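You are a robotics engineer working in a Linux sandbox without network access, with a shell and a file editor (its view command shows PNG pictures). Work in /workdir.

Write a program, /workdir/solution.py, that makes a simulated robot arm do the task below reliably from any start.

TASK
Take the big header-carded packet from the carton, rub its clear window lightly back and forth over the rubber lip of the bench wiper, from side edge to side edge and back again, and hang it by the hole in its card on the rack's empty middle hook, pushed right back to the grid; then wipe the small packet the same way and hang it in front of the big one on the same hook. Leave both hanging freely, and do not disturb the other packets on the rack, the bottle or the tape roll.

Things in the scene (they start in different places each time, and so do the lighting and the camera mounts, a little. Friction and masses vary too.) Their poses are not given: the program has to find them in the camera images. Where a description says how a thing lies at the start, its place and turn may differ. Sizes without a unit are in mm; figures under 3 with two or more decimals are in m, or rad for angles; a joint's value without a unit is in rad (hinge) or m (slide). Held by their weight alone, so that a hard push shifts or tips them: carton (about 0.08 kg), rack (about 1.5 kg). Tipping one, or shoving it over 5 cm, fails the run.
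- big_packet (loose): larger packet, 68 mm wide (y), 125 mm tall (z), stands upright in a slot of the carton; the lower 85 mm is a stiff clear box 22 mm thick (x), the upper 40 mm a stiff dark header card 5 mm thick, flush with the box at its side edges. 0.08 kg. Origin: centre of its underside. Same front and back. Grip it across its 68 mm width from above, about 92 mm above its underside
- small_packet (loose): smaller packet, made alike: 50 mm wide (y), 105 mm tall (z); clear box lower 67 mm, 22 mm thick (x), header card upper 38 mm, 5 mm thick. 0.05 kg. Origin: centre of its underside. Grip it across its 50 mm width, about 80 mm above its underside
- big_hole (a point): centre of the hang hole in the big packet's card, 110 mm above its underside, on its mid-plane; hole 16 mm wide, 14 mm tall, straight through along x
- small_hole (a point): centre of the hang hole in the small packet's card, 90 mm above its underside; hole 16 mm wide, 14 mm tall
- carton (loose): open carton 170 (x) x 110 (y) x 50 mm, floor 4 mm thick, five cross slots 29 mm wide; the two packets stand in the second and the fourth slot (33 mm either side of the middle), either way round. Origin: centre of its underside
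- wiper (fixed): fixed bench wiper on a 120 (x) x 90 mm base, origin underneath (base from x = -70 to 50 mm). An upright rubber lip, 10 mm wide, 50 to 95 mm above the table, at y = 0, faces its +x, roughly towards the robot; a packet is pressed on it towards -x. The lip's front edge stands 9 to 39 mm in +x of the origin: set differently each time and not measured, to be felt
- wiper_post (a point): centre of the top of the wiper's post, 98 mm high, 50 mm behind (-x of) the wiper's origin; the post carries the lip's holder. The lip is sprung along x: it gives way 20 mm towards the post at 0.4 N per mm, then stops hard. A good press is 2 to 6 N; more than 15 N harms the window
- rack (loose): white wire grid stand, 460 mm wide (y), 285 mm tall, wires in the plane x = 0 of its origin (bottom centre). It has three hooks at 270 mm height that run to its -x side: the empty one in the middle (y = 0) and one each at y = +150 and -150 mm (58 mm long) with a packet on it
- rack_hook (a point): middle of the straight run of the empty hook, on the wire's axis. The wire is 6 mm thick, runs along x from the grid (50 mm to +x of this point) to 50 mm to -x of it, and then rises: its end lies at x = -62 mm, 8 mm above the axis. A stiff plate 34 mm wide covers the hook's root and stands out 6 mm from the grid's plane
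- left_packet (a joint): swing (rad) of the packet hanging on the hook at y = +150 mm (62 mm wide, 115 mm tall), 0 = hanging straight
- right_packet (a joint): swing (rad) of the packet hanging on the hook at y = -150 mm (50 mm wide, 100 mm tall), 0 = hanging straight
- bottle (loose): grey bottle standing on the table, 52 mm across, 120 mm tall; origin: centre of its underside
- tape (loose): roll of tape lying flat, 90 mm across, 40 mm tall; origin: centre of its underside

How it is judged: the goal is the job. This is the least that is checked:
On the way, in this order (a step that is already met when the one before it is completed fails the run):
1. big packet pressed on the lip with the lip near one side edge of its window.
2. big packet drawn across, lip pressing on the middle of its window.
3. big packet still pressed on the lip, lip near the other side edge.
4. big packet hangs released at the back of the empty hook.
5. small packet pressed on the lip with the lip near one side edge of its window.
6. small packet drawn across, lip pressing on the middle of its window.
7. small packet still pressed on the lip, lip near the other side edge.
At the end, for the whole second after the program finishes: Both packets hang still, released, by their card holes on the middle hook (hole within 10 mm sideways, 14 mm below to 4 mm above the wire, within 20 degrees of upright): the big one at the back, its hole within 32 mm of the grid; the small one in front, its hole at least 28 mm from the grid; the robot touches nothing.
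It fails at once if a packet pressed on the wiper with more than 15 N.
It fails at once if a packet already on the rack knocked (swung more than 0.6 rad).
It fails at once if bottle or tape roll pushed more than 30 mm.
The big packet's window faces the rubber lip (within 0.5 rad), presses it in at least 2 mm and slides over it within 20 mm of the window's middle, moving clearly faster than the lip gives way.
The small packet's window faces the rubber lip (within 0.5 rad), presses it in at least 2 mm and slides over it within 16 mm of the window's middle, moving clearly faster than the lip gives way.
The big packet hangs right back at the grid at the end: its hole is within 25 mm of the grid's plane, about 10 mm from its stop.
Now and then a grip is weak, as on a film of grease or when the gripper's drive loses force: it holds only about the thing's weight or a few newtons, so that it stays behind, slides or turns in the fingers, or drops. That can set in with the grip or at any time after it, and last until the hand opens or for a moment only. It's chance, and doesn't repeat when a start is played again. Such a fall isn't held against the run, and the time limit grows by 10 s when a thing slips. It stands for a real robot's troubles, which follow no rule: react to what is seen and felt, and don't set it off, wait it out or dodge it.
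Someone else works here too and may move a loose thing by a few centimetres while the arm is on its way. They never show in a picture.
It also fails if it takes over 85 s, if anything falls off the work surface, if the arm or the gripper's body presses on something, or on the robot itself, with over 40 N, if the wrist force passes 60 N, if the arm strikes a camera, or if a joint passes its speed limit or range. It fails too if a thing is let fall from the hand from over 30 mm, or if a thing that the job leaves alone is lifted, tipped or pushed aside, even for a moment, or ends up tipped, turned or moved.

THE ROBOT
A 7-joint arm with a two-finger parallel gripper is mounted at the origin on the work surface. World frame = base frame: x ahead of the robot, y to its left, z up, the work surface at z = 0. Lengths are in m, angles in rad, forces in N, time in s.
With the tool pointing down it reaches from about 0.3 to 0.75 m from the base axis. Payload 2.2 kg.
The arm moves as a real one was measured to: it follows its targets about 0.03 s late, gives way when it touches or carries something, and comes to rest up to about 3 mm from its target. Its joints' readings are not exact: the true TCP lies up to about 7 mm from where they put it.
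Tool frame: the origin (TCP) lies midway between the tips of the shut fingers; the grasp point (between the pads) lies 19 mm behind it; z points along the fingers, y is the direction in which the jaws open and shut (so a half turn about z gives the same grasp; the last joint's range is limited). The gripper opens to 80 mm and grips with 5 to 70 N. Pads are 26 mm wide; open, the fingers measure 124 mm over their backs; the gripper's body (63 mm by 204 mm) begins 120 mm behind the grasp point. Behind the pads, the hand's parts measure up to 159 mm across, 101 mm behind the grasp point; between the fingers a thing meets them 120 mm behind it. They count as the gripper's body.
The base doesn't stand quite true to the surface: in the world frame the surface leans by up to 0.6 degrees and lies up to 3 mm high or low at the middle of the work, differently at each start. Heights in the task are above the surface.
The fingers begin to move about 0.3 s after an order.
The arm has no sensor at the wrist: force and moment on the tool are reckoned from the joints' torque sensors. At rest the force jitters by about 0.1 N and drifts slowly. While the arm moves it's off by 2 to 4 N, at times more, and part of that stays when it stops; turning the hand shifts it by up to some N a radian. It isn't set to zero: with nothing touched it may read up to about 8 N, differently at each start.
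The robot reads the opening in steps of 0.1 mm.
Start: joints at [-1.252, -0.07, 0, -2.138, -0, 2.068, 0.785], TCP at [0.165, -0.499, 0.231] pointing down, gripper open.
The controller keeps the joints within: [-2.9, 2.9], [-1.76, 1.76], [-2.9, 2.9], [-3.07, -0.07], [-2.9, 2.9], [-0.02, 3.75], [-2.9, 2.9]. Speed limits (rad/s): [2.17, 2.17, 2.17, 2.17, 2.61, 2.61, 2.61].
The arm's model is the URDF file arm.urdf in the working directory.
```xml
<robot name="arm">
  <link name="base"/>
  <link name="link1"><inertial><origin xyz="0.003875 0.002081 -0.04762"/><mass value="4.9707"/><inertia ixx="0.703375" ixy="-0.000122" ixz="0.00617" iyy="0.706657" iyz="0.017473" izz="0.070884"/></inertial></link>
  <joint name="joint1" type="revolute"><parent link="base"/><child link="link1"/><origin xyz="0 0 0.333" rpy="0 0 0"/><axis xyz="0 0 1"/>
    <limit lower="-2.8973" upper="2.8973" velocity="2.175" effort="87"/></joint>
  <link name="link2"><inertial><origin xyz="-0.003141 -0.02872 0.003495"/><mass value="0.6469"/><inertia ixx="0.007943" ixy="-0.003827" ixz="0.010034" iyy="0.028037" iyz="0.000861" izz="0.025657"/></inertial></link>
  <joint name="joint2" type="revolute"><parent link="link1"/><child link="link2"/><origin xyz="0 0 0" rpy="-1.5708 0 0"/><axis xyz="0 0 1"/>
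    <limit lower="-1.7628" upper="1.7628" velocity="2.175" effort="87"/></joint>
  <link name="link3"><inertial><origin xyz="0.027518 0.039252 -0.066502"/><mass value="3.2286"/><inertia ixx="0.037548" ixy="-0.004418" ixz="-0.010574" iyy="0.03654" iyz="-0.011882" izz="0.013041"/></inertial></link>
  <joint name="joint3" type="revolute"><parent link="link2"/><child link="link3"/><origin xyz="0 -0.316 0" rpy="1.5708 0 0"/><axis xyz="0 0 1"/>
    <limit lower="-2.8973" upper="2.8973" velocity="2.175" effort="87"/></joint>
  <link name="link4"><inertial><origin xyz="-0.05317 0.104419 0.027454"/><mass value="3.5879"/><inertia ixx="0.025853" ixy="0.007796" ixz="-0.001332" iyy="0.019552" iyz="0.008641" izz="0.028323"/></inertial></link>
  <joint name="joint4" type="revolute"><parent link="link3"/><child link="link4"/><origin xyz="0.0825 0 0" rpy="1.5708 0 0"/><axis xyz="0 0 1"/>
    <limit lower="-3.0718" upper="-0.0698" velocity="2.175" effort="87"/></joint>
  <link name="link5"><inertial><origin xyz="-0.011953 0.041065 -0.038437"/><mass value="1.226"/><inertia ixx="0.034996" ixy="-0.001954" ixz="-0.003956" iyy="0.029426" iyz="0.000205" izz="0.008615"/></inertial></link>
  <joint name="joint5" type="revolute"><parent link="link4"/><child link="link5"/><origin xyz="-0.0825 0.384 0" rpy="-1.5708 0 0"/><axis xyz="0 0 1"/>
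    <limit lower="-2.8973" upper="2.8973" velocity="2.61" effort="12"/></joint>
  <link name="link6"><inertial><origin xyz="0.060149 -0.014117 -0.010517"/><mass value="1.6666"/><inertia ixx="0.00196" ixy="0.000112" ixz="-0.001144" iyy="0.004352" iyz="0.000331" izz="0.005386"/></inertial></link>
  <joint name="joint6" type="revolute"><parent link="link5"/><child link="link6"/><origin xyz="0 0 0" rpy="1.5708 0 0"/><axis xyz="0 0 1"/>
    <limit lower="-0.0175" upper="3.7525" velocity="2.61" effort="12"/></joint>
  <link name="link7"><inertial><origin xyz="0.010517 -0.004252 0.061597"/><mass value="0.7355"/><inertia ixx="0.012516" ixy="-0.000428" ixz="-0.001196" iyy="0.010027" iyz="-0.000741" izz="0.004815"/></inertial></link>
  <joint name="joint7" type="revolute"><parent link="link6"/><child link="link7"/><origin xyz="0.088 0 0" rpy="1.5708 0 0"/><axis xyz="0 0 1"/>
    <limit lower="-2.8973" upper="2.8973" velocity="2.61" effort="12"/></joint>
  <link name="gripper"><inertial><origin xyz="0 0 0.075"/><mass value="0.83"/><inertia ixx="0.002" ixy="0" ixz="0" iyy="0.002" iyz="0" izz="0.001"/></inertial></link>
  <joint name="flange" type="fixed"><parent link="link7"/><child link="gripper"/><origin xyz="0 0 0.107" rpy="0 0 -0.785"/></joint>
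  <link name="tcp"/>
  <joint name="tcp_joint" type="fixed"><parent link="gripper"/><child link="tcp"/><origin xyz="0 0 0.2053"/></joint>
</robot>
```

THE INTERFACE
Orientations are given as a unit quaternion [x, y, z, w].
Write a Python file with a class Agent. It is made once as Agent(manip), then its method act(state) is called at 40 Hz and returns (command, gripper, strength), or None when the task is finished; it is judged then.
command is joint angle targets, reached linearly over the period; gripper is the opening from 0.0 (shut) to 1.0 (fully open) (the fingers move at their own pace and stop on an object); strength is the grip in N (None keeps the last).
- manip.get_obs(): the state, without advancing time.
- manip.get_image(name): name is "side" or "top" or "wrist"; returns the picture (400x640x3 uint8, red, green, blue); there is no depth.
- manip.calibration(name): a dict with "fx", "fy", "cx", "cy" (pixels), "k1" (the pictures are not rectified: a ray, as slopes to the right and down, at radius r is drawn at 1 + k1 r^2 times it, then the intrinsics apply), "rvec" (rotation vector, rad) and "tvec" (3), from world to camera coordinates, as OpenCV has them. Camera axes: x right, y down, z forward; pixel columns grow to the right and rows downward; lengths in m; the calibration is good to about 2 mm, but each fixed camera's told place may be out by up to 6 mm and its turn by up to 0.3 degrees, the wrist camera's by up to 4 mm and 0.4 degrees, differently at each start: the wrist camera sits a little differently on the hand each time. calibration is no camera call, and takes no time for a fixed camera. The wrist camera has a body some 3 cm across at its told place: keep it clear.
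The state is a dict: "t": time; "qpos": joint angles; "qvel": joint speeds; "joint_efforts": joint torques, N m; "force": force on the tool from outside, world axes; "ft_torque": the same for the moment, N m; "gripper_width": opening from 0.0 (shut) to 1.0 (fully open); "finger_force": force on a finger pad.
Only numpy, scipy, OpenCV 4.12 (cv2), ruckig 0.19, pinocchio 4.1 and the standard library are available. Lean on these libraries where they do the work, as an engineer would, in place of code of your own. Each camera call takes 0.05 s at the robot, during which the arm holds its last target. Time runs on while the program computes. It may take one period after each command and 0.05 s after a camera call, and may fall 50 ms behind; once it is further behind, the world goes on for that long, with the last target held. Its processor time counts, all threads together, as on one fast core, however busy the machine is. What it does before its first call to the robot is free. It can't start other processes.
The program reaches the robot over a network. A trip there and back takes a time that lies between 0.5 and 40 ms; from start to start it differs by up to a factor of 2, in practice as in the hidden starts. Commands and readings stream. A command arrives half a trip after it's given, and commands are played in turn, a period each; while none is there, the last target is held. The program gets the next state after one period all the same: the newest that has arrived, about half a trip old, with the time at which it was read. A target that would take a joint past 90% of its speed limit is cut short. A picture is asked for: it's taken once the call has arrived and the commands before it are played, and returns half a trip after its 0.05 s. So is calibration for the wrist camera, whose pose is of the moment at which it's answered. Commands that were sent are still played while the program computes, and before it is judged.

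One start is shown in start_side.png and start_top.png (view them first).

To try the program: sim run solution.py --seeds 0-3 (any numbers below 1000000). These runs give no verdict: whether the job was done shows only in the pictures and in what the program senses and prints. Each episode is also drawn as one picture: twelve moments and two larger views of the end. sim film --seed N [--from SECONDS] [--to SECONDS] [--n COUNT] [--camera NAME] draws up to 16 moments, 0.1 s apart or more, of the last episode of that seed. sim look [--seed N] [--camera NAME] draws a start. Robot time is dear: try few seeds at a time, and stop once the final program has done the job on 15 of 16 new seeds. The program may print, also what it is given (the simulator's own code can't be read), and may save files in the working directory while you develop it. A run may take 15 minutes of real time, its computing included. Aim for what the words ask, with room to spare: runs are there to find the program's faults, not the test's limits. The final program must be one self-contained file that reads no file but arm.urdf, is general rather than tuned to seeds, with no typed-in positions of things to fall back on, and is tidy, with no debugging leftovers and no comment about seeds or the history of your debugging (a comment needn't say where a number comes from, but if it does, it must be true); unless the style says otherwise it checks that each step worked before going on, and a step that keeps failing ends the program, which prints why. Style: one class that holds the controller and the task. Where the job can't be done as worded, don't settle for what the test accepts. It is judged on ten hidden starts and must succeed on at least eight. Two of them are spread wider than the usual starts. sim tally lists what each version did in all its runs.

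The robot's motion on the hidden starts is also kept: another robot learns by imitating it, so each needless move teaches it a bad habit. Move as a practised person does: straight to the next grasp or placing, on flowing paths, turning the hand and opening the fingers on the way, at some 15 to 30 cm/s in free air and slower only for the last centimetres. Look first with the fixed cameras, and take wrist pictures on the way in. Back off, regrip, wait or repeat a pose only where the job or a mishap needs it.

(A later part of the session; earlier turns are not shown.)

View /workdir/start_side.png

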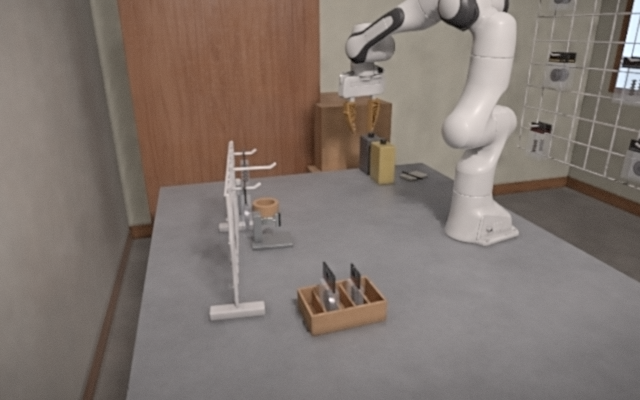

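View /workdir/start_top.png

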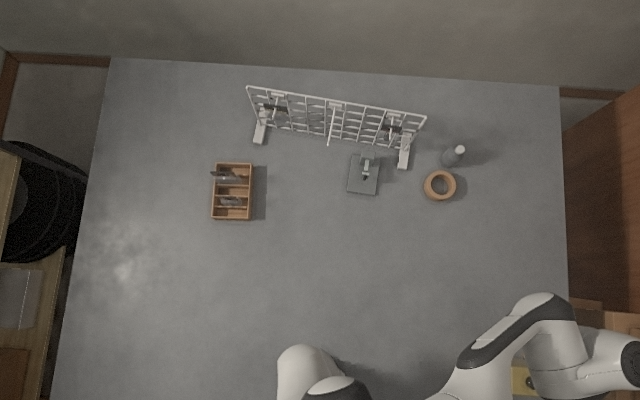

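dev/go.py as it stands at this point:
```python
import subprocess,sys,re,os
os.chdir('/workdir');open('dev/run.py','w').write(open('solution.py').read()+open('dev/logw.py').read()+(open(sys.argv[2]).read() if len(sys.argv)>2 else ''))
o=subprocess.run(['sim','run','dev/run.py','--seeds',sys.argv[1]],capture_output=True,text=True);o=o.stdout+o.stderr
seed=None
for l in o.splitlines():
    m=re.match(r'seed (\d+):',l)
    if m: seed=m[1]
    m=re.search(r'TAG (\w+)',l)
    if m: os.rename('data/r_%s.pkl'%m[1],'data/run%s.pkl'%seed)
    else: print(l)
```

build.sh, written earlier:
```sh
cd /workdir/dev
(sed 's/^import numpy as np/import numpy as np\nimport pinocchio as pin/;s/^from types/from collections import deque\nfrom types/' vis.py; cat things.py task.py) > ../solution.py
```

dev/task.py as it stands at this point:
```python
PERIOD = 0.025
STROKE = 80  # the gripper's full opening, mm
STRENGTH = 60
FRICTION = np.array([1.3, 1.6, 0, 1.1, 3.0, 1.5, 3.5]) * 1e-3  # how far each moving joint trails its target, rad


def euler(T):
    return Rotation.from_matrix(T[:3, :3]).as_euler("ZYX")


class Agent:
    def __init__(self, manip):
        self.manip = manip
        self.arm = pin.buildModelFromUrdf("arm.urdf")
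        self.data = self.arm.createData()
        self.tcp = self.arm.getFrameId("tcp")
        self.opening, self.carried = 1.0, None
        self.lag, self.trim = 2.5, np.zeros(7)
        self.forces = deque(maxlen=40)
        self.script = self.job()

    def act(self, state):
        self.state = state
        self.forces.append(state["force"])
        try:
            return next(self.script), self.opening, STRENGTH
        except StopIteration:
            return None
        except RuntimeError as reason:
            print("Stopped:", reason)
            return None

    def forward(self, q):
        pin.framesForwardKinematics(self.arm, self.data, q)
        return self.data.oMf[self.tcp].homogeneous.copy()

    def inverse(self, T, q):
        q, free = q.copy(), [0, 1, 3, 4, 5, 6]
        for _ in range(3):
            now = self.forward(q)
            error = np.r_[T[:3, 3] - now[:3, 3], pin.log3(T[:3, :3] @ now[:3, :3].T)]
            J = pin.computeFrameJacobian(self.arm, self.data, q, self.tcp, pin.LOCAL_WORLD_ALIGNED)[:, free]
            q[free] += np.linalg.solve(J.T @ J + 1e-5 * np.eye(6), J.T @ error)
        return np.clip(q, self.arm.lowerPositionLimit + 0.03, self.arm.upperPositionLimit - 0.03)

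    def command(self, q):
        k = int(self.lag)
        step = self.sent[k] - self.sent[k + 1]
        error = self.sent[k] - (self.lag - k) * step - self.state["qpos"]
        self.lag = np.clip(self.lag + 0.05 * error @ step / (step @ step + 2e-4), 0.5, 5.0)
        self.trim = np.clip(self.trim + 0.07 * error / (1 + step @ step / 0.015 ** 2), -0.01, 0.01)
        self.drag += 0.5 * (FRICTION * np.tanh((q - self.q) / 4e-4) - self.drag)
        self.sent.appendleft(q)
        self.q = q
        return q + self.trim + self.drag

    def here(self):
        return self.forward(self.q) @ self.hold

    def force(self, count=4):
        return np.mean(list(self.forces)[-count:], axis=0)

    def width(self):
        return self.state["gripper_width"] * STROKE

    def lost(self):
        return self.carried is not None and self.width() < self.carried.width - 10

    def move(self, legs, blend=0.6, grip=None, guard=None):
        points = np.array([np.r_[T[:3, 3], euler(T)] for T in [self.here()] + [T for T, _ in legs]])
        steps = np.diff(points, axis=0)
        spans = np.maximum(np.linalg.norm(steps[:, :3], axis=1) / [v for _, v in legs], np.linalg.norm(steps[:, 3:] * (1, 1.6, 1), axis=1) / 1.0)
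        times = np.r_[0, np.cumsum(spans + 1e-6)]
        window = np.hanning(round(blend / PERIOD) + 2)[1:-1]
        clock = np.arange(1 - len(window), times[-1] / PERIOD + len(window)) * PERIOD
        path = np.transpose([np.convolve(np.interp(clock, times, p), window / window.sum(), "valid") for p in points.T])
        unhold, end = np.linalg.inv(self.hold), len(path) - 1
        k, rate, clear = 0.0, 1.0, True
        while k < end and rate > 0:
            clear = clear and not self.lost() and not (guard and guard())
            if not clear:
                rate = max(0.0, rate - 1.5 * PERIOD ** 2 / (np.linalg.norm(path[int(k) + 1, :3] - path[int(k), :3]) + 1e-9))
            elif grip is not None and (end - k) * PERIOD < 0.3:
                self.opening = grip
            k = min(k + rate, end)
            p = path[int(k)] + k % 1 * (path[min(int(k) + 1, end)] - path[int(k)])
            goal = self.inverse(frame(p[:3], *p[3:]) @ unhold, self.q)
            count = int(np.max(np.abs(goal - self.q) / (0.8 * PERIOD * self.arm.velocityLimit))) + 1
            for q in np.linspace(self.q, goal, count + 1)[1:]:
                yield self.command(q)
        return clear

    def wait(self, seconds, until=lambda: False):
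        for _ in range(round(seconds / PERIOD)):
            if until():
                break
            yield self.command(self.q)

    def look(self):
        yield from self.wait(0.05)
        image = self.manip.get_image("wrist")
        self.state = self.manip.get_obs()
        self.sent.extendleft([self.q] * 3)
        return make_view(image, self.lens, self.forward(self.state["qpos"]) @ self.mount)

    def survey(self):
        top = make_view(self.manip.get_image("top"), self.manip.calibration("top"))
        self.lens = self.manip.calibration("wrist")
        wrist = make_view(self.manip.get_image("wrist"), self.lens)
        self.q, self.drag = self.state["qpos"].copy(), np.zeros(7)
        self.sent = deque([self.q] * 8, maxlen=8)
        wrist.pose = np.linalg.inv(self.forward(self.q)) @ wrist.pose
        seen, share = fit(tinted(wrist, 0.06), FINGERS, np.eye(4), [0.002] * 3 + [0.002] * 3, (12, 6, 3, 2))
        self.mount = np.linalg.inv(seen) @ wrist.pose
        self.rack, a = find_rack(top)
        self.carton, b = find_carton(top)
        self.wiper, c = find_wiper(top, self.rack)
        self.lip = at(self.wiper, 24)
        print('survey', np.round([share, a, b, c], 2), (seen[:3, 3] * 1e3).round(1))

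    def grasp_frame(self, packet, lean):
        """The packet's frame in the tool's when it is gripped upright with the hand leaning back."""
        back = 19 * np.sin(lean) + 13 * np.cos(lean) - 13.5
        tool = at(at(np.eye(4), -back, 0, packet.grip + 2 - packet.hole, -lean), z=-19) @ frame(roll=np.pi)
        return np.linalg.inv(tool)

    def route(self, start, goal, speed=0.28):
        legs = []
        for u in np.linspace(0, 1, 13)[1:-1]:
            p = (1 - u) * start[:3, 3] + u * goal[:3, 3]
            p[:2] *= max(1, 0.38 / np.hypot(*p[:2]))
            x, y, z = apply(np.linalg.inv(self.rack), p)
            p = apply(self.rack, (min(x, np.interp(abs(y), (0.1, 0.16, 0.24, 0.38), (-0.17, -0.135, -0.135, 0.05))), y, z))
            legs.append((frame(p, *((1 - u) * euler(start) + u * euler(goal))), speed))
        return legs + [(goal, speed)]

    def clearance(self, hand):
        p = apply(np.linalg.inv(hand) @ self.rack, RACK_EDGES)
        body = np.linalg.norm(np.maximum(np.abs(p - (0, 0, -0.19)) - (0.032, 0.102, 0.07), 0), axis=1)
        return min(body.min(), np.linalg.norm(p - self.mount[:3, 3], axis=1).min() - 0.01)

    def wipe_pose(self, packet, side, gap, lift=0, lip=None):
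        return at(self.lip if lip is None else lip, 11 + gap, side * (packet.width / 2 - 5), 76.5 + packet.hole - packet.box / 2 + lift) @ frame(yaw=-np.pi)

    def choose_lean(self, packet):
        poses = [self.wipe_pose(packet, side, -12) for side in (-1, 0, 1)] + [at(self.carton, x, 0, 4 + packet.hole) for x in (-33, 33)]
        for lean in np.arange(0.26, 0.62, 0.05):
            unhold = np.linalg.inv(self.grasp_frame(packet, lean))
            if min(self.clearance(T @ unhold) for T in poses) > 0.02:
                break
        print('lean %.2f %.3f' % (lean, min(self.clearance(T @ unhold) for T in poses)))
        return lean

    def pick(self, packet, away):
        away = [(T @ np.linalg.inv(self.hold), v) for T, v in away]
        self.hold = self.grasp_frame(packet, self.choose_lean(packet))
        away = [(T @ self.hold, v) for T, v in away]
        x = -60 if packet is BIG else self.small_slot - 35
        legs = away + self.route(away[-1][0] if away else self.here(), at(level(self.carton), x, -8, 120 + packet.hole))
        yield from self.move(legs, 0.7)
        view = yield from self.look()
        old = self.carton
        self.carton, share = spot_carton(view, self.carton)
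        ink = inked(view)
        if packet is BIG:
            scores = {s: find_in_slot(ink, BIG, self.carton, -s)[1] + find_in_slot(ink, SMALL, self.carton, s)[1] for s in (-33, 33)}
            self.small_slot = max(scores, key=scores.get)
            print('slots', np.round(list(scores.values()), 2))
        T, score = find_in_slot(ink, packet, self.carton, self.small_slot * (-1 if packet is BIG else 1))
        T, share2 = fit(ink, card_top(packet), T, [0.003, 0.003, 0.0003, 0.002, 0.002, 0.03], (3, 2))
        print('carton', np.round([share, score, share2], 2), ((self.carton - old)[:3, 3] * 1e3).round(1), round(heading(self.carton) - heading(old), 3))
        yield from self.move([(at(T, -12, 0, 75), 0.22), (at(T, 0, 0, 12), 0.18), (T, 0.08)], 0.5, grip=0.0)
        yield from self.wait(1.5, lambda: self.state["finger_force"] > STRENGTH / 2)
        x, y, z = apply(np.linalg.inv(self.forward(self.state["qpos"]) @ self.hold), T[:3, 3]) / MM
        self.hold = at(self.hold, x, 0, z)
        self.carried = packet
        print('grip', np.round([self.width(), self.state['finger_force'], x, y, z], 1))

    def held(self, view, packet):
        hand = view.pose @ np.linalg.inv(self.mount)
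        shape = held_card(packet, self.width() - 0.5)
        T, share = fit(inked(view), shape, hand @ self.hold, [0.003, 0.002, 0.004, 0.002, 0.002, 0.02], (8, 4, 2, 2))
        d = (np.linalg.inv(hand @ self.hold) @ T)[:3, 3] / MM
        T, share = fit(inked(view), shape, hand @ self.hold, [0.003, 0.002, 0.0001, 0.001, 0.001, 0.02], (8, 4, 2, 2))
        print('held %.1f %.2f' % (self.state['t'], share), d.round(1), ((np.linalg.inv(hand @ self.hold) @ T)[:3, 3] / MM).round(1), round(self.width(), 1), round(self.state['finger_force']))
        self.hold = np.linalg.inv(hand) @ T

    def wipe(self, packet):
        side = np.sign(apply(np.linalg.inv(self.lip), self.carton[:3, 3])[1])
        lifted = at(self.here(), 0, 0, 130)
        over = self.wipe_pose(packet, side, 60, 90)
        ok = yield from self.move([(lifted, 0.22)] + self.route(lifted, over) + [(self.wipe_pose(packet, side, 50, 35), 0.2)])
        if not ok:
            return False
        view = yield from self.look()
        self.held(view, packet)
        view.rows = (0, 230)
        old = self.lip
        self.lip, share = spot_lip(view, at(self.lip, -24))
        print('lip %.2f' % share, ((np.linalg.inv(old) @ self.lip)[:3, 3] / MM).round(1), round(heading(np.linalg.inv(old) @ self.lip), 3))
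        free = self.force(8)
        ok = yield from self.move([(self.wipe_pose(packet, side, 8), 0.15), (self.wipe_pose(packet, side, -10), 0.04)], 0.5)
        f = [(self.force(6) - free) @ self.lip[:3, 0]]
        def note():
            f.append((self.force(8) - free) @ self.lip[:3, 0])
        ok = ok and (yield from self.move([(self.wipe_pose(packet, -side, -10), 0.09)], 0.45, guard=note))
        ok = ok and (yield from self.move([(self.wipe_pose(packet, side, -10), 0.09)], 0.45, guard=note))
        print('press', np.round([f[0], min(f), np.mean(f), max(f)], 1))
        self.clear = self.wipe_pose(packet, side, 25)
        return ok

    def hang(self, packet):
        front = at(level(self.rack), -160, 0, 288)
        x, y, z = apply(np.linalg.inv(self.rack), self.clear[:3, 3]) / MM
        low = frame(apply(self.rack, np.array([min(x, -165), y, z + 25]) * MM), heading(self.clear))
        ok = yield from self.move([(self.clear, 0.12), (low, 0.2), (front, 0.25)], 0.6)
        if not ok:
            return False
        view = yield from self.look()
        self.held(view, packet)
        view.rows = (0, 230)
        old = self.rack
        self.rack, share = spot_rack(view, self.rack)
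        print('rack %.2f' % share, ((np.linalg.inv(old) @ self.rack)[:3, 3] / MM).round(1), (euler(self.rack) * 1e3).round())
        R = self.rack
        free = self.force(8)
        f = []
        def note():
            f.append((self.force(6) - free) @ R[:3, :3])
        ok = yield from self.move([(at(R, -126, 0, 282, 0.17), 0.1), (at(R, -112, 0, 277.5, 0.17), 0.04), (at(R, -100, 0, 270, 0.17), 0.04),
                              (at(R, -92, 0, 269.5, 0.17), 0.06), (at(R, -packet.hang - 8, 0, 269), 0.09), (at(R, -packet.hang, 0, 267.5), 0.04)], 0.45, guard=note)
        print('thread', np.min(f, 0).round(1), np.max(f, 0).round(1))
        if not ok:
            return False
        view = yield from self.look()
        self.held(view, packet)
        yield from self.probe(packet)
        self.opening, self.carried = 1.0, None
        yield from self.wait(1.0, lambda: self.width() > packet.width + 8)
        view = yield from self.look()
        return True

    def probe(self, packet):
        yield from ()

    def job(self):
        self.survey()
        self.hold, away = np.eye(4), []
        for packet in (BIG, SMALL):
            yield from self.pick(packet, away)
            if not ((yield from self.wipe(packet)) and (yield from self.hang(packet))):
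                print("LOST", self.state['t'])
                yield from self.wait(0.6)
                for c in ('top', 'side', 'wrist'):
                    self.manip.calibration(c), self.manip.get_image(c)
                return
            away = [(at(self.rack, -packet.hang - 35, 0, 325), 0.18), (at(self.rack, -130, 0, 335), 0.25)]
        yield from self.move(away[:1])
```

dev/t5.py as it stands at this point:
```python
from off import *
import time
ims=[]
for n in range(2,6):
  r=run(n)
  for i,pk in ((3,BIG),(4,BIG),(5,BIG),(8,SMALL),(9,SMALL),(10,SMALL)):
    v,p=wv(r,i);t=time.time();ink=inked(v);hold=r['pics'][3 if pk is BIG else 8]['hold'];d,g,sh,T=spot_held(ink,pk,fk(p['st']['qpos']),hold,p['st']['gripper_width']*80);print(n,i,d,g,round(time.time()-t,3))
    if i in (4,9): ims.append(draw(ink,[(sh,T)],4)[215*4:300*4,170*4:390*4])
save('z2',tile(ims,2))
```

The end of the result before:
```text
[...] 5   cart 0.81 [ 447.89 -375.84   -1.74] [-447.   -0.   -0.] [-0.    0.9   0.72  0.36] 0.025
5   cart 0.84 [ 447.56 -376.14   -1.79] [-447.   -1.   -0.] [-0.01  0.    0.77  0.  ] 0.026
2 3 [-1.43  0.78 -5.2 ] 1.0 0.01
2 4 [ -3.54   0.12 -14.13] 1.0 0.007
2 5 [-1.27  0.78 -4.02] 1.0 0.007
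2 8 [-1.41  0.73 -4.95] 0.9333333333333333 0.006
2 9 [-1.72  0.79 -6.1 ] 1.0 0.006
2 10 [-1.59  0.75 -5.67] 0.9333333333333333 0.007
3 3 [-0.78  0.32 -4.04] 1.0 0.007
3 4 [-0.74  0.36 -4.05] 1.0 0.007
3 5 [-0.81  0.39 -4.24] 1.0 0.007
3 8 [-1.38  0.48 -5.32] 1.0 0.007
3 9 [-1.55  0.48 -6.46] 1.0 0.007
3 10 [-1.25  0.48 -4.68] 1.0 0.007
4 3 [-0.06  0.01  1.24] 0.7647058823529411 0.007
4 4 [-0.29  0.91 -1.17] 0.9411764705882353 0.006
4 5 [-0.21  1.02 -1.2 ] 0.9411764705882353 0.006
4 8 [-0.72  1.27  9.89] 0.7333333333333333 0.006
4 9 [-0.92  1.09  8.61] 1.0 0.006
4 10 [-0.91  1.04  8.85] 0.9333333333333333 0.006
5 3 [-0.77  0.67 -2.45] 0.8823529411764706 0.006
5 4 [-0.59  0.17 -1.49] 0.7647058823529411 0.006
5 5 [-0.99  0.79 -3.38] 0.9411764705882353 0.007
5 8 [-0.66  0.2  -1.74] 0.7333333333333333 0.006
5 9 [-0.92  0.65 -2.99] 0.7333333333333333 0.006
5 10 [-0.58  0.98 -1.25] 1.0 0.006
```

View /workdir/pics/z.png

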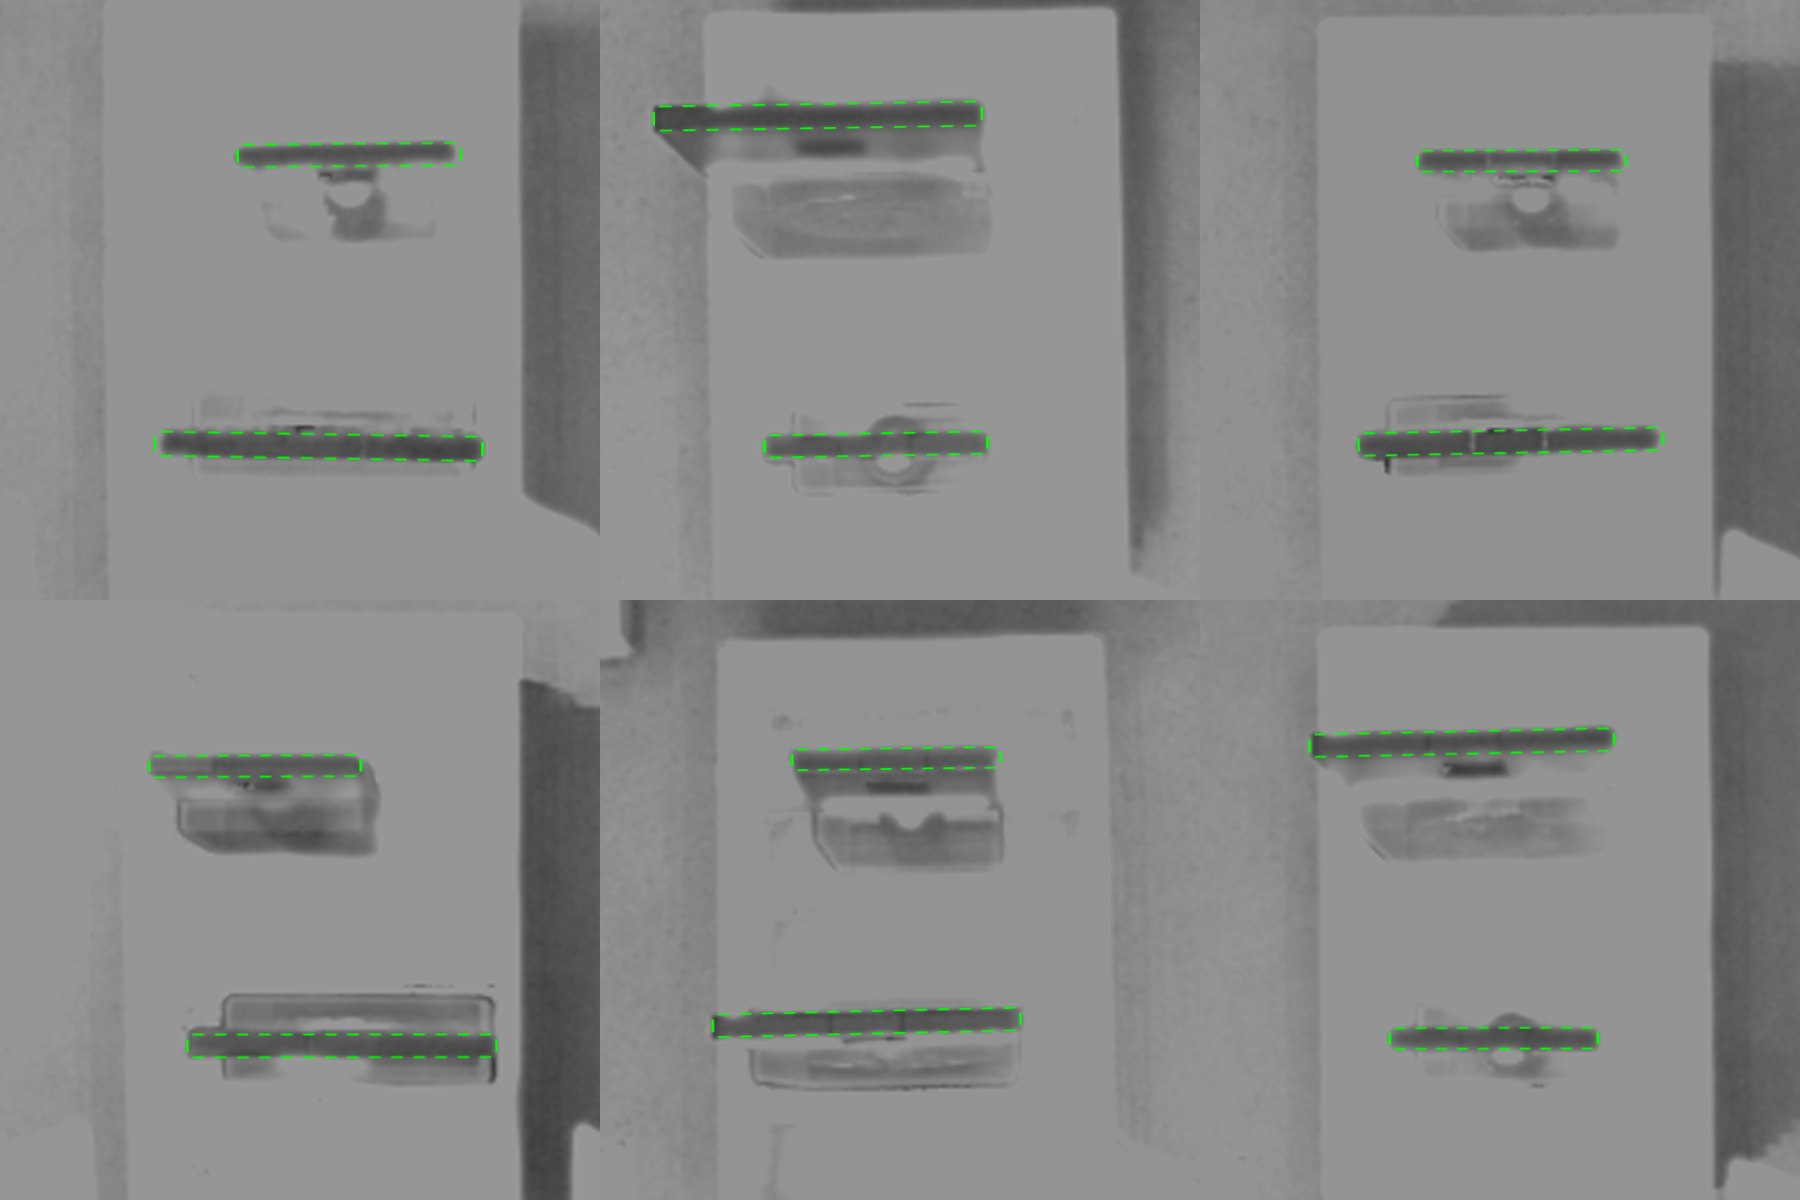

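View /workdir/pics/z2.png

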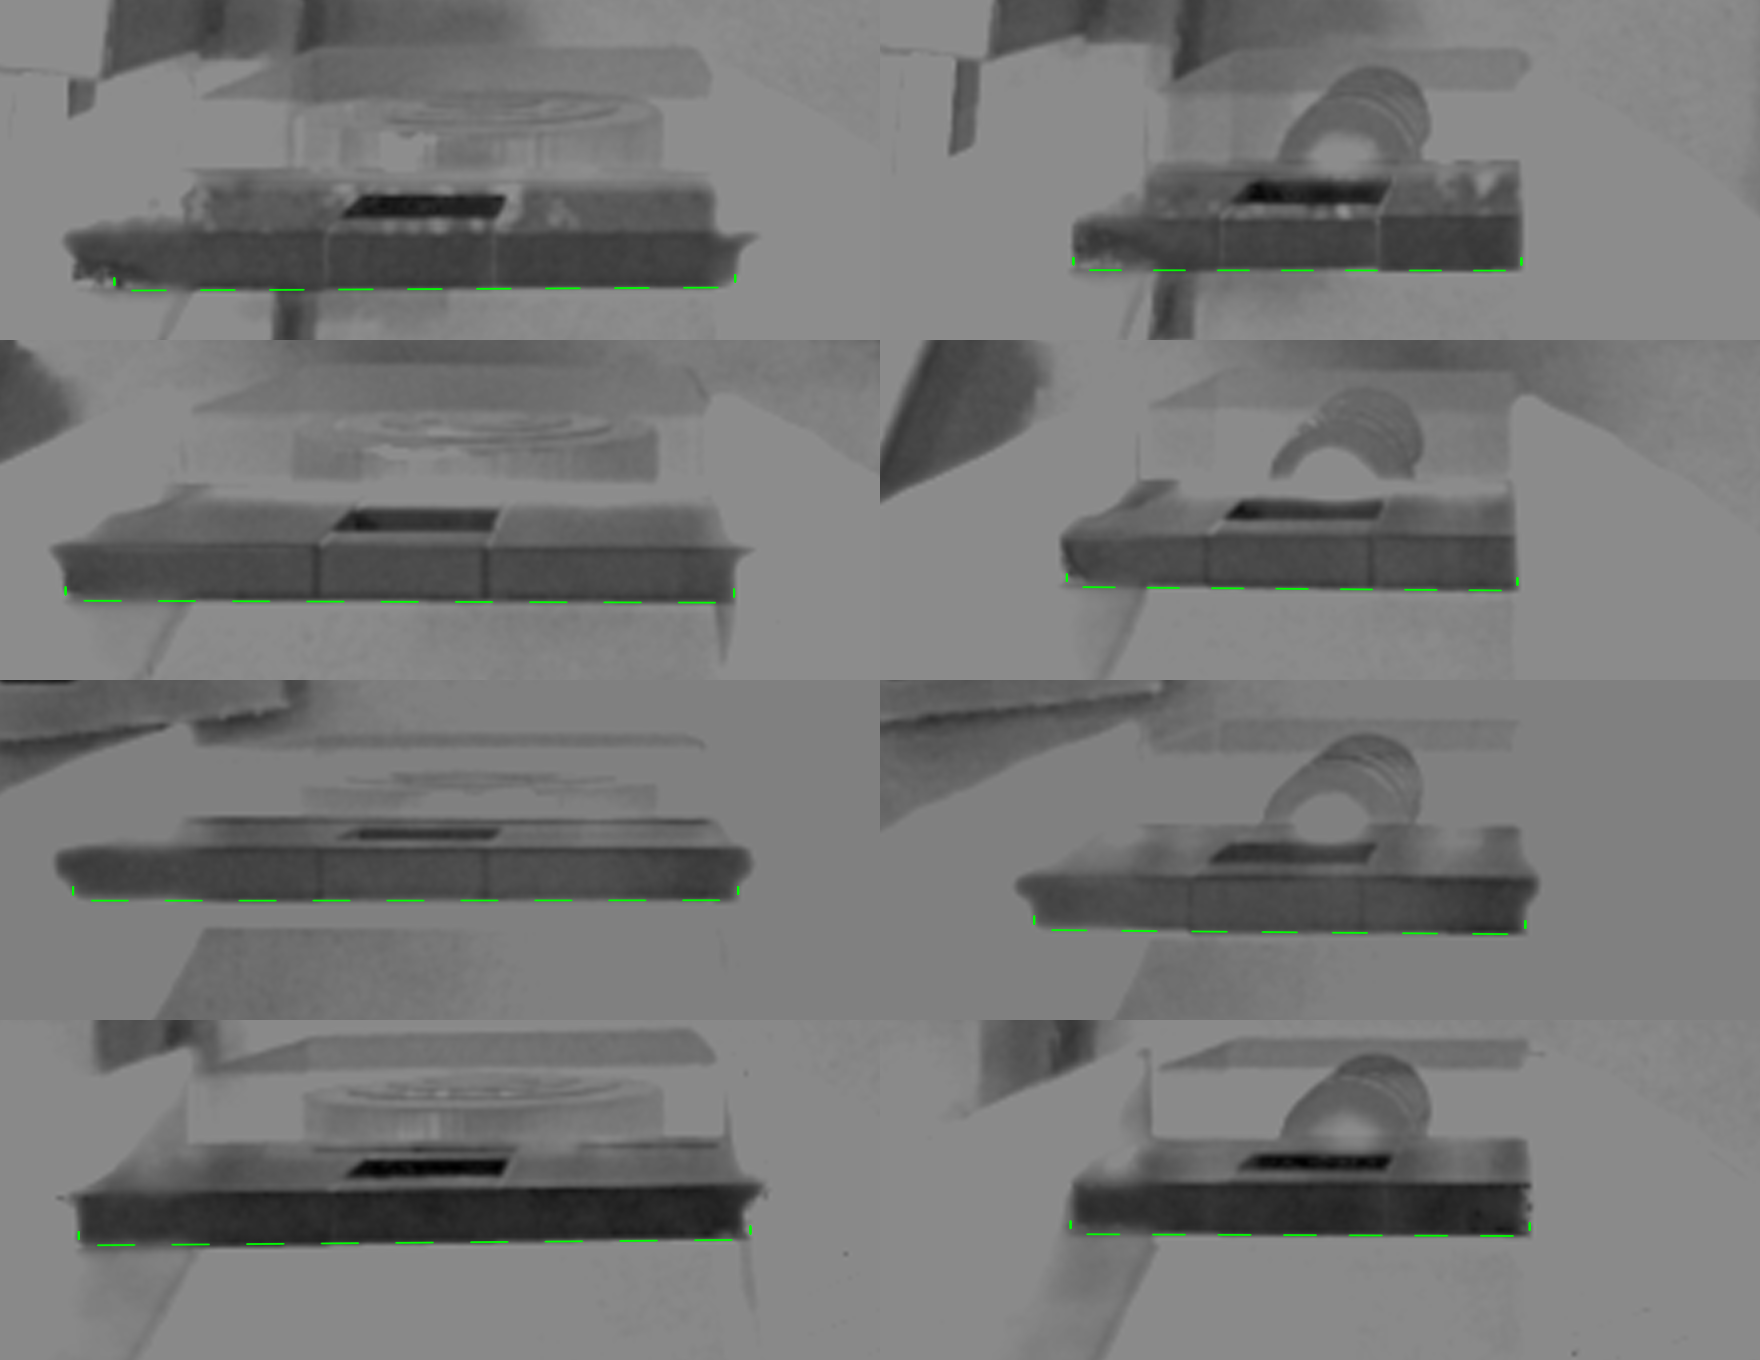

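```bash
cd /workdir/dev; python3 - <<'E'
s=open('vis.py').read()
s=s[:s.index('def inked')]+'''def inked(view, shadows=True):
    """The same view with only dark, colourless things such as the header cards left dark.
    With shadows, colour is weighed against brightness, so that deeply shaded cardboard drops out too."""
    red, blue = view.rgb[..., 0], view.rgb[..., 2]
    colour = red - np.median(red[::8, ::8] / (blue[::8, ::8] + 1)) * blue
    colour = 500 * (colour / (red + blue + 20) - 0.01) if shadows else 2 * colour
    ink = np.minimum(red + np.maximum(colour, 0), 1.1 * np.median(red[::8, ::8]))
    return SimpleNamespace(**{**vars(view), "grey": ink, "rgb": cv2.merge([ink] * 3)})
'''
open('vis.py','w').write(s)
s=open('task.py').read()
a=s.index("            scores = {s:");b=s.index("        print('carton'")
s=s[:a]+'''            scores = {s: spot_card(ink, BIG, slot_poses(BIG, self.carton, -s))[1] for s in (-33, 33)}
            self.small_slot = max(scores, key=scores.get)
            print('slots', np.round(list(scores.values()), 2))
        T, score = spot_card(ink, packet, slot_poses(packet, self.carton, self.small_slot * (-1 if packet is BIG else 1)))
        share2 = 0
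'''+s[b:]
a=s.index("        shape = held_card");b=s.index("    def wipe(self")
s=s[:a]+'''        d, share = spot_held(inked(view, False), packet, hand, self.hold, self.width())[:2]
        print('held %.1f %.2f' % (self.state['t'], share), d.round(1), round(self.width(), 1), round(self.state['finger_force']))

'''+s[b:]
s=s.replace("spot_lip(view, at(self.lip, -24))","spot_lip(view, self.lip)").replace("R = self.rack\n","R = at(self.rack, z=-2.2)\n").replace("np.arange(0.26, 0.62, 0.05)","(0.26, 0.43, 0.52, 0.61)")
open('task.py','w').write(s)
E
sh build.sh; sed -i 's/ink=inked(v)/ink=inked(v,False)/' t5.py; python3 t5.py; python3 go.py 6-17 | grep -v drawn | grep -v printed
```

```text
2 3 [-0.51  0.46 -0.82] 1.0 0.009
2 4 [-0.58  0.48 -1.06] 1.0 0.007
2 5 [-0.54  0.44 -0.9 ] 1.0 0.006
2 8 [-0.59  0.36 -0.7 ] 0.9333333333333333 0.006
2 9 [-0.49  0.38 -0.55] 1.0 0.006
2 10 [-0.44  0.33 -0.35] 1.0 0.006
3 3 [0.22 0.27 0.71] 0.7647058823529411 0.006
3 4 [0.25 0.28 0.69] 0.7647058823529411 0.006
3 5 [-0.05  0.15 -0.64] 1.0 0.006
3 8 [-0.38  0.27 -0.58] 1.0 0.006
3 9 [-0.43  0.26 -1.04] 1.0 0.005
3 10 [-0.45  0.23 -0.73] 1.0 0.006
4 3 [-0.07  0.85  1.05] 1.0 0.007
4 4 [0.09 0.88 1.38] 1.0 0.006
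4 5 [0.06 0.98 1.1 ] 1.0 0.006
4 8 [-0.41  0.88 11.35] 1.0 0.006
4 9 [-0.41  0.88 11.09] 1.0 0.006
4 10 [-0.44  0.84 10.96] 1.0 0.007
5 3 [-0.18  0.26  1.03] 1.0 0.007
5 4 [-0.29  0.16  0.43] 1.0 0.007
5 5 [-0.25  0.24  0.48] 0.9411764705882353 0.008
5 8 [-0.35  0.32 -0.18] 1.0 0.006
5 9 [-0.34  0.3  -0.2 ] 1.0 0.006
5 10 [-0.41  0.33 -0.51] 1.0 0.006
seed 6: ran (35.27 s, 0.47 s of it while the program computed)
  peaks (forces smoothed over 0.04 s; joint_speed as a share of its limit): {'wrist_N': 22.4, 'joint_speed': 0.44}
    survey [0.98 0.78 0.57 1.29] [ 0.   1.7 -2. ]
    lean 0.26 0.051
    slots [ 1.59 -0.07]
    carton [0.74 1.59 0.  ] [6.6 2.4 6.7] 0.003
    grip [64.9 60.  -0.1 -0.  -1.1]
    held 8.6 0.88 [-0.1  0.6  0.3] 64.9 60
    lip 0.68 [ 8.7  4.2 -0. ] 0.018
    press [3.1 2.9 3.5 4.3]
    held 13.7 1.00 [0.  0.5 0.4] 64.9 60
    rack 0.19 [59.9  6.6 -0.2] [36.  1.  1.]
    thread [-8.6 -1.3 -0.1] [ 0.2  1.1 22.1]
    held 17.2 0.71 [0.2 0.6 0.7] 64.9 60
    lean 0.26 0.113
    carton [0.76 1.13 0.  ] [ 0.  -0.1 -0.2] -0.0
    grip [46.7 60.  -0.5 -0.2 -0.5]
    held 24.8 0.87 [-0.2  0.7  0.1] 47.1 18
    lip 0.70 [-0.2 -0.3 -0.2] -0.005
    press [3.1 1.7 2.7 3.4]
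    held 29.7 0.64 [0.2 0.7 0.3] 43.1 60
    rack 0.16 [22.9  3.8  1.9] [91.  1. -5.]
    thread [-6.8 -1.  -0.1] [ 0.2  0.8 11.1]
    held 32.4 0.64 [-0.3  0.7  0.4] 43.4 60
seed 7: ran (32.18 s, 0.13 s of it while the program computed)
  peaks (forces smoothed over 0.04 s; joint_speed as a share of its limit): {'wrist_N': 5.42, 'joint_speed': 0.78}
    survey [0.86 0.83 0.67 1.47] [-0.1 -1.2  0.4]
    lean 0.43 0.044
    slots [0.   0.91]
    carton [0.7  0.91 0.  ] [-0.1 -4.5  2.4] 0.004
    grip [64.7 60.  -0.2  0.9 -0.8]
    held 6.9 0.89 [ 0.5  0.4 -1.9] 64.1 30
    lip 0.73 [13.7 -2.5 -0.2] -0.003
    press [2.8 2.6 3.6 4.7]
    held 12.1 0.94 [  0.1   1.  -16.9] 61.5 60
    rack 0.76 [ 1.  -0.6 10.1] [-80. -10.   6.]
    thread [-1.9 -0.8 -0.2] [1.6 0.7 2. ]
    held 14.8 1.00 [  0.1   0.1 -14.7] 61.5 60
    lean 0.26 0.034
    carton [0.82 1.06 0.  ] [ 0.8 -0.2 -0.3] -0.002
    grip [45.7 39.  -0.4  0.3 -0.5]
    held 22.1 0.71 [ 0.7 -0.   0.9] 43.1 60
    lip 0.82 [ 0.2 -0.  -0.3] -0.005
    press [4.  3.2 4.3 5.2]
    held 27.0 0.71 [ 1.1 -0.   2.9] 43.1 60
    rack 0.74 [ 0.3 -1.   0.1] [-81. -10.   5.]
    thread [-2.  -1.  -0.5] [0.6 0.6 1.2]
    held 29.3 0.71 [1.1 0.5 2.8] 43.1 60
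seed 8: ran (33.77 s, 0.32 s of it while the program computed)
  peaks (forces smoothed over 0.04 s; joint_speed as a share of its limit): {'wrist_N': 5.1, 'joint_speed': 0.47}
    survey [0.83 0.77 0.57 1.3 ] [-0.4 -0.9  0.4]
    lean 0.26 0.120
    slots [0.72 0.01]
    carton [0.84 0.72 0.  ] [5.1 6.3 3.1] 0.004
    grip [64.9 60.  -0.4 -0.2 -1.1]
    held 7.8 1.00 [0.7 0.5 0.7] 64.9 60
    lip 0.75 [-10.5   0.2  -0.1] 0.003
    press [1.9 1.8 3.4 4.8]
    held 13.1 0.88 [ 0.4  0.5 -0.7] 64.9 60
    rack 0.73 [3.9 0.4 4.6] [81. -2. -5.]
    thread [-1.7 -1.2 -0.9] [1.5 0.1 1.3]
    held 15.8 0.94 [ 0.4  0.5 -0.7] 64.9 60
    lean 0.26 0.118
    carton [0.84 0.71 0.  ] [0.2 0.  0.1] -0.0
    grip [46.7 60.  -0.5 -0.5 -0.4]
    held 23.2 1.00 [-0.2  0.6 -0.4] 46.7 60
    lip 0.66 [-0.2 -0.1 -0.1] -0.003
    press [2.9 1.9 2.7 3.6]
    held 28.2 1.00 [-0.5  0.6 -2.1] 46.7 60
    rack 0.20 [23.9 -1.7 -0.4] [36.  3. -1.]
    thread [-3.  -1.4 -5. ] [ 0.9 -0.1  0.4]
    held 30.9 1.00 [-0.3  0.5 -1.4] 46.7 60
seed 9: ran (36.03 s, 0.33 s of it while the program computed)
  peaks (forces smoothed over 0.04 s; joint_speed as a share of its limit): {'wrist_N': 5.92, 'joint_speed': 0.49}
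    survey [0.69 0.77 0.58 1.17] [ 0.5  1.6 -0.5]
    lean 0.26 0.125
    slots [-0.1   0.26]
    carton [0.83 0.26 0.  ] [-2.8  1.2  2. ] 0.008
    grip [65.  60.  -0.8 -0.3 -0.9]
    held 8.3 1.00 [-1.2 -0.1  0.8] 65.0 60
    lip 0.70 [ 6.5  7.5 -0.2] 0.0
    press [2.  1.9 2.3 2.7]
    held 14.0 1.00 [-1.3  0.1 -0.3] 65.0 60
    rack 0.69 [-3.9 -8.8  3.4] [ 79.  -3. -11.]
    thread [-1.5  0.1 -0.1] [1.5 1.6 1.5]
    held 16.6 1.00 [-1.3  0.  -0.2] 65.0 60
    lean 0.26 0.128
    carton [0.78 0.17 0.  ] [ 0.3 -0.4 -1. ] -0.0
    grip [46.8 60.  -0.4 -0.  -0.5]
    held 25.2 1.00 [-0.8  0.   0.6] 46.8 60
    lip 0.73 [ 0.4 -0.1 -0.2] -0.0
    press [2.1 1.4 2.4 3.2]
    held 30.6 1.00 [-0.9  0.1  0.2] 46.8 60
    rack 0.31 [17.  -0.3  3.4] [ 78. -14.  -8.]
    thread [-3.1 -1.  -3.4] [0.9 0.3 0.7]
    held 33.2 1.00 [-0.9  0.3  0.5] 46.8 60
seed 10: ran (33.89 s, 0.46 s of it while the program computed)
  peaks (forces smoothed over 0.04 s; joint_speed as a share of its limit): {'wrist_N': 17.32, 'joint_speed': 0.38}
    survey [0.93 0.8  0.66 1.27] [-1.4 -2.2  1.1]
    lean 0.26 0.066
    slots [0.   0.78]
    carton [0.82 0.78 0.  ] [ 4.2 -0.3  4.5] 0.011
    grip [65.  60.  -0.6 -0.4 -1. ]
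    held 7.4 0.94 [-0.5  0.5 -0.3] 65.0 60
    lip 0.73 [-5.2  5.6 -0.3] -0.003
    press [3.8 3.  3.6 4.2]
    held 12.7 0.94 [-0.4  0.3  0.5] 65.0 60
    rack 0.21 [54.9  3.3 -0.6] [-41.   1.   2.]
    thread [-5.8 -1.1 -3. ] [ 0.3  1.  12.4]
    held 16.1 0.94 [-0.3  0.4  0.3] 65.0 60
    lean 0.26 0.113
    carton [0.85 0.52 0.  ] [ 0.4 -1.  -0.2] -0.001
    grip [46.8 60.  -0.5 -0.2 -0.4]
    held 23.3 0.93 [-0.5  0.6 -0.9] 46.8 60
    lip 0.66 [ 0.1  0.1 -0.1] -0.0
    press [3.1 2.6 3.5 4. ]
    held 28.3 1.00 [-0.4  0.5 -0.2] 46.8 60
    rack 0.24 [31.4 -4.4 -0.5] [-107.   -2.   14.]
    thread [-6.5 -0.8 -1.3] [-0.   0.6 13.1]
    held 31.0 0.93 [-0.3  0.4 -0.4] 46.8 60
seed 11: ran (34.92 s, 0.12 s of it while the program computed)
  peaks (forces smoothed over 0.04 s; joint_speed as a share of its limit): {'wrist_N': 4.95, 'joint_speed': 0.42}
    survey [0.88 0.78 0.5  1.19] [-2.8  1.9  1.9]
    lean 0.26 0.054
    slots [ 1.3  -0.05]
    carton [0.81 1.3  0.  ] [11.9  5.5 -1.7] -0.0
    grip [64.9 60.  -0.1 -0.3 -1.1]
    held 9.0 0.94 [ 0.5  0.8 -0.2] 64.9 60
    lip 0.57 [-5.1  5.2 -0.1] 0.011
    press [2.  1.7 2.5 3.3]
    held 14.1 0.53 [ 0.6  0.  -0. ] 64.9 60
    rack 0.70 [12.4 -1.4  3. ] [-145.  -11.   -5.]
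    thread [-2.4 -1.  -0. ] [0.5 0.1 1.2]
    held 16.9 1.00 [ 0.6  0.6 -0.2] 64.9 60
    lean 0.26 0.057
    carton [0.83 0.97 0.  ] [-0. -0. -0.] -0.0
    grip [46.7 60.  -0.4 -0.4 -0.5]
    held 24.9 1.00 [-0.7  0.7 -2.1] 46.6 23
    lip 0.45 [-0.   0.9 -0.2] 0.009
    press [2.9 0.8 1.8 3.2]
    held 29.7 0.79 [-0.6  0.7 -3.3] 43.1 60
    rack 0.56 [ 0.1 -0.4 -0.2] [-144.  -10.   -4.]
    thread [-2.1 -0.1 -1.1] [1.9 1.2 0.5]
    held 32.0 0.71 [ 0.1  0.6 -1.8] 43.1 60
seed 12: ran (33.48 s, 0.12 s of it while the program computed)
  peaks (forces smoothed over 0.04 s; joint_speed as a share of its limit): {'wrist_N': 5.26, 'joint_speed': 0.39}
    survey [0.86 0.7  0.59 1.54] [ 2.  -0.3 -1.2]
    lean 0.26 0.026
    slots [ 0.29 -0.12]
    carton [0.81 0.29 0.  ] [ 3.6 -0.3  2.2] 0.002
    grip [64.9 60.   0.  -0.5 -1. ]
    held 8.4 1.00 [ 0.7 -0.  -0.5] 64.9 60
    lip 0.84 [ 3.2  1.9 -0.2] -0.019
    press [3.6 3.  3.8 4.5]
    held 13.5 1.00 [ 0.6  0.  -0.8] 64.9 60
    rack 0.83 [ 5.8 -3.1  8.1] [-98. -15.   1.]
    thread [-1.  -1.4 -1.2] [1.2 0.2 0.7]
    held 16.2 1.00 [ 0.6 -0.  -0.8] 64.9 60
    lean 0.26 0.021
    carton [0.81 0.73 0.  ] [ 0.3 -0.2  0.2] 0.003
    grip [46.6 60.  -0.4 -0.4 -0.5]
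    held 23.6 1.00 [-0.4  0.3 -3.1] 46.9 16
    lip 0.86 [-0.4 -0.2 -0.4] -0.004
    press [1.7 1.7 2.4 3.3]
    held 28.3 0.86 [ 0.2  0.3 -3.5] 42.7 60
    rack 0.72 [ 0.1 -0.1  0.2] [-98. -14.   2.]
    thread [-1.3  0.3 -1.2] [1.3 1.4 0.2]
    held 30.6 0.86 [ 0.1  0.3 -3.4] 42.7 60
seed 13: ran (32.82 s, 0.3 s of it while the program computed)
  peaks (forces smoothed over 0.04 s; joint_speed as a share of its limit): {'wrist_N': 4.55, 'joint_speed': 0.74}; upsets: ['rack was moved 32 mm at 5.9 s']
    survey [0.74 0.68 0.58 1.19] [ 0.6  2.1 -1.4]
    lean 0.43 0.032
    slots [0.72 0.  ]
    carton [0.82 0.72 0.  ] [-4.8 -9.3  2.4] -0.008
    grip [64.8 60.  -0.1  0.6 -1. ]
    held 6.5 0.94 [-1.   0.6  3.4] 64.8 60
    lip 0.91 [ 4.7  8.  -0.1] 0.036
    press [2.9 2.8 3.4 4. ]
    held 11.6 0.67 [-0.9  0.6  3.4] 64.8 60
    rack 0.65 [-20.  -36.7   3.8] [-75.  -3.  -3.]
    thread [-0.2 -0.8 -0.9] [1.7 1.3 1.6]
    held 14.5 0.89 [-0.8  0.1 -2.5] 64.8 60
    lean 0.52 0.022
    carton [0.73 0.57 0.  ] [-0.  -0.   0.2] -0.001
    grip [46.4 60.  -0.1 -0.4  0.1]
    held 22.6 0.73 [ -1.6  -0.3 -11. ] 46.4 60
    lip 0.82 [-0.3  0.3  0.1] -0.007
    press [3.9 2.9 3.7 4.5]
    held 27.7 0.87 [-0.9 -0.1  2.8] 46.4 60
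    rack 0.62 [-0.1 -0.1  0.7] [-76.  -4.  -1.]
    thread [-1.5 -1.1 -1.5] [0.9 0.1 0.7]
    held 29.9 0.87 [-1.  -0.1  2.5] 46.4 60
seed 14: ran (34.83 s, 0.11 s of it while the program computed)
  peaks (forces smoothed over 0.04 s; joint_speed as a share of its limit): {'wrist_N': 5.27, 'joint_speed': 0.8}
    survey [0.95 0.78 0.54 1.39] [-1.2  0.6  0. ]
    lean 0.43 0.035
    slots [0.46 0.  ]
    carton [0.74 0.46 0.  ] [ 9.9 -4.2  2.4] -0.003
    grip [64.8 60.  -0.3 -0.  -1.3]
    held 9.2 1.00 [ 0.   0.3 -0.8] 64.8 60
    lip 0.61 [-1.3  7.5  0. ] -0.024
    press [4.8 3.6 4.4 5.3]
    held 14.3 1.00 [ 0.1  0.4 -1.7] 64.8 60
    rack 0.77 [ 5.1 -8.2  7.3] [108. -15.  -2.]
    thread [-2.3 -1.1 -0.4] [0.1 0.8 1.2]
    held 17.0 1.00 [-0.   0.4 -1.4] 64.8 60
    lean 0.43 0.037
    carton [0.8  0.61 0.  ] [-0.1 -0.3  0. ] 0.001
    grip [46.6 60.  -0.4 -0.2 -0.5]
    held 25.0 0.87 [-1.   0.2 -3.8] 46.6 60
    lip 0.55 [-0.1  1.6 -0.1] 0.058
    press [2.6 2.2 3.2 4.3]
    held 29.7 0.60 [-1.  0. -5.] 46.6 60
    rack 0.73 [ 0.3 -0.3 -0.3] [107. -15.  -2.]
    thread [-2.  -0.4 -1.2] [0.4 0.7 0.3]
    held 32.0 0.87 [-1.1  0.1 -3.5] 46.6 60
seed 15: ran (32.26 s, 0.11 s of it while the program computed)
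  peaks (forces smoothed over 0.04 s; joint_speed as a share of its limit): {'wrist_N': 4.58, 'joint_speed': 0.38}
    survey [0.86 0.73 0.61 1.45] [ 0.7 -3.9 -0.3]
    lean 0.26 0.048
    slots [-0.04  0.56]
    carton [0.83 0.56 0.  ] [  0.8 -10.3  -1.5] 0.0
    grip [64.9 60.  -0.6  0.7 -1.1]
    held 6.4 1.00 [ 0.8 -0.3 -0.5] 64.9 60
    lip 0.57 [-4.5  6.9 -0.1] -0.007
    press [3.4 3.3 3.7 4.5]
    held 11.5 1.00 [ 0.7 -0.2 -0.9] 64.9 60
    rack 0.75 [ 3.6 -3.4  4. ] [-139.   -2.   10.]
    thread [-1.5 -0.1 -1. ] [0.9 1.9 0.6]
    held 14.2 1.00 [ 0.7 -0.2 -1. ] 64.9 60
    lean 0.26 0.046
    carton [0.86 0.45 0.  ] [-0.3 -0.7 -0. ] -0.001
    grip [46.6 60.  -0.4  0.2 -0.5]
    held 22.4 1.00 [ 0.8  0.1 -1.3] 46.6 60
    lip 0.36 [ 0.5 -1.  -0.1] 0.004
    press [3.  2.1 3.1 3.9]
    held 27.1 1.00 [ 0.6  0.2 -2. ] 46.6 60
    rack 0.73 [-0.2 -0.   0.4] [-138.   -2.   11.]
    thread [-2.  -0.6 -1. ] [0.5 1.1 1.7]
    held 29.4 1.00 [ 0.5  0.2 -2.2] 46.6 60
seed 16: ran (33.08 s, 0.32 s of it while the program computed)
  peaks (forces smoothed over 0.04 s; joint_speed as a share of its limit): {'wrist_N': 4.55, 'joint_speed': 0.41}; upsets: ['rack was moved 20 mm at 7.2 s']
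    survey [0.86 0.7  0.67 1.3 ] [-1.4 -0.3 -1. ]
    lean 0.26 0.047
    slots [-0.    0.53]
    carton [0.84 0.53 0.  ] [ 3.5 -0.6  6.4] -0.003
    grip [65.4 30.3  0.5  1.  -1.3]
    held 6.8 1.00 [0.6 0.1 1.4] 64.9 60
    lip 0.82 [-6.9  2.8  0.1] 0.017
    press [3.1 2.9 3.8 4.5]
    held 11.9 0.94 [0.6 0.1 1.1] 64.9 60
    rack 0.78 [26.2 -3.3  8.5] [-50.  -4.  -8.]
    thread [-1.7 -0.2 -0.5] [1.2 1.2 1.2]
    held 15.0 1.00 [0.7 0.1 2.1] 64.9 60
    lean 0.26 0.059
    carton [0.8  0.39 0.  ] [ 0.1 -0.3  0.3] -0.003
    grip [46.7 60.   0.1  0.2 -0.7]
    held 23.1 1.00 [0.8 0.4 0.8] 46.7 60
    lip 0.77 [0.1 0.  0.2] -0.004
    press [3.  2.6 3.2 3.9]
    held 27.9 0.93 [0.8 0.4 0.3] 46.7 60
    rack 0.63 [ 0.1 -0.1 -0.5] [-50.  -3.  -8.]
    thread [-2.6 -1.  -1.4] [0.5 0.2 0.4]
    held 30.2 0.93 [0.9 0.4 1.1] 46.7 60
seed 17: ran (35.93 s, 0.12 s of it while the program computed)
  peaks (forces smoothed over 0.04 s; joint_speed as a share of its limit): {'wrist_N': 6.24, 'joint_speed': 0.41}
    survey [0.69 0.77 0.62 1.07] [ 2.9 -0.6 -1.7]
    lean 0.26 0.085
    slots [ 0.92 -0.01]
    carton [0.78 0.92 0.  ] [11.2 -4.7  7. ] -0.005
    grip [64.9 60.  -0.1 -0.1 -1.1]
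    held 9.3 1.00 [0.3 0.3 0.1] 64.9 60
    lip 0.95 [-15.4  12.6  -0.1] 0.012
    press [3.8 3.6 4.3 5.1]
    held 14.6 1.00 [ 0.3  0.2 -0.1] 64.9 60
    rack 0.71 [11.4 -8.9  7.1] [-46. -10.   3.]
    thread [-1.9 -1.1 -0.5] [0.6 0.8 1.3]
    held 17.4 0.94 [ 0.3  0.2 -0.2] 64.9 60
    lean 0.26 0.075
    carton [0.74 0.37 0.  ] [-0.  -0.1 -0. ] 0.001
    grip [46.7 60.  -0.7 -0.3 -0.6]
    held 25.9 1.00 [-0.6  0.3 -1.3] 46.7 60
    lip 0.89 [ 0.3 -0.2 -0.2] -0.004
    press [2.4 2.1 2.7 3.5]
    held 30.8 1.00 [-0.7  0.4 -1.8] 46.7 60
    rack 0.66 [ 0.  -0.1 -0.2] [-46.  -8.   4.]
    thread [-1.5 -1.2 -1.3] [1.  0.2 1. ]
    held 33.1 1.00 [-0.7  0.3 -1.9] 46.7 60
12 run
```

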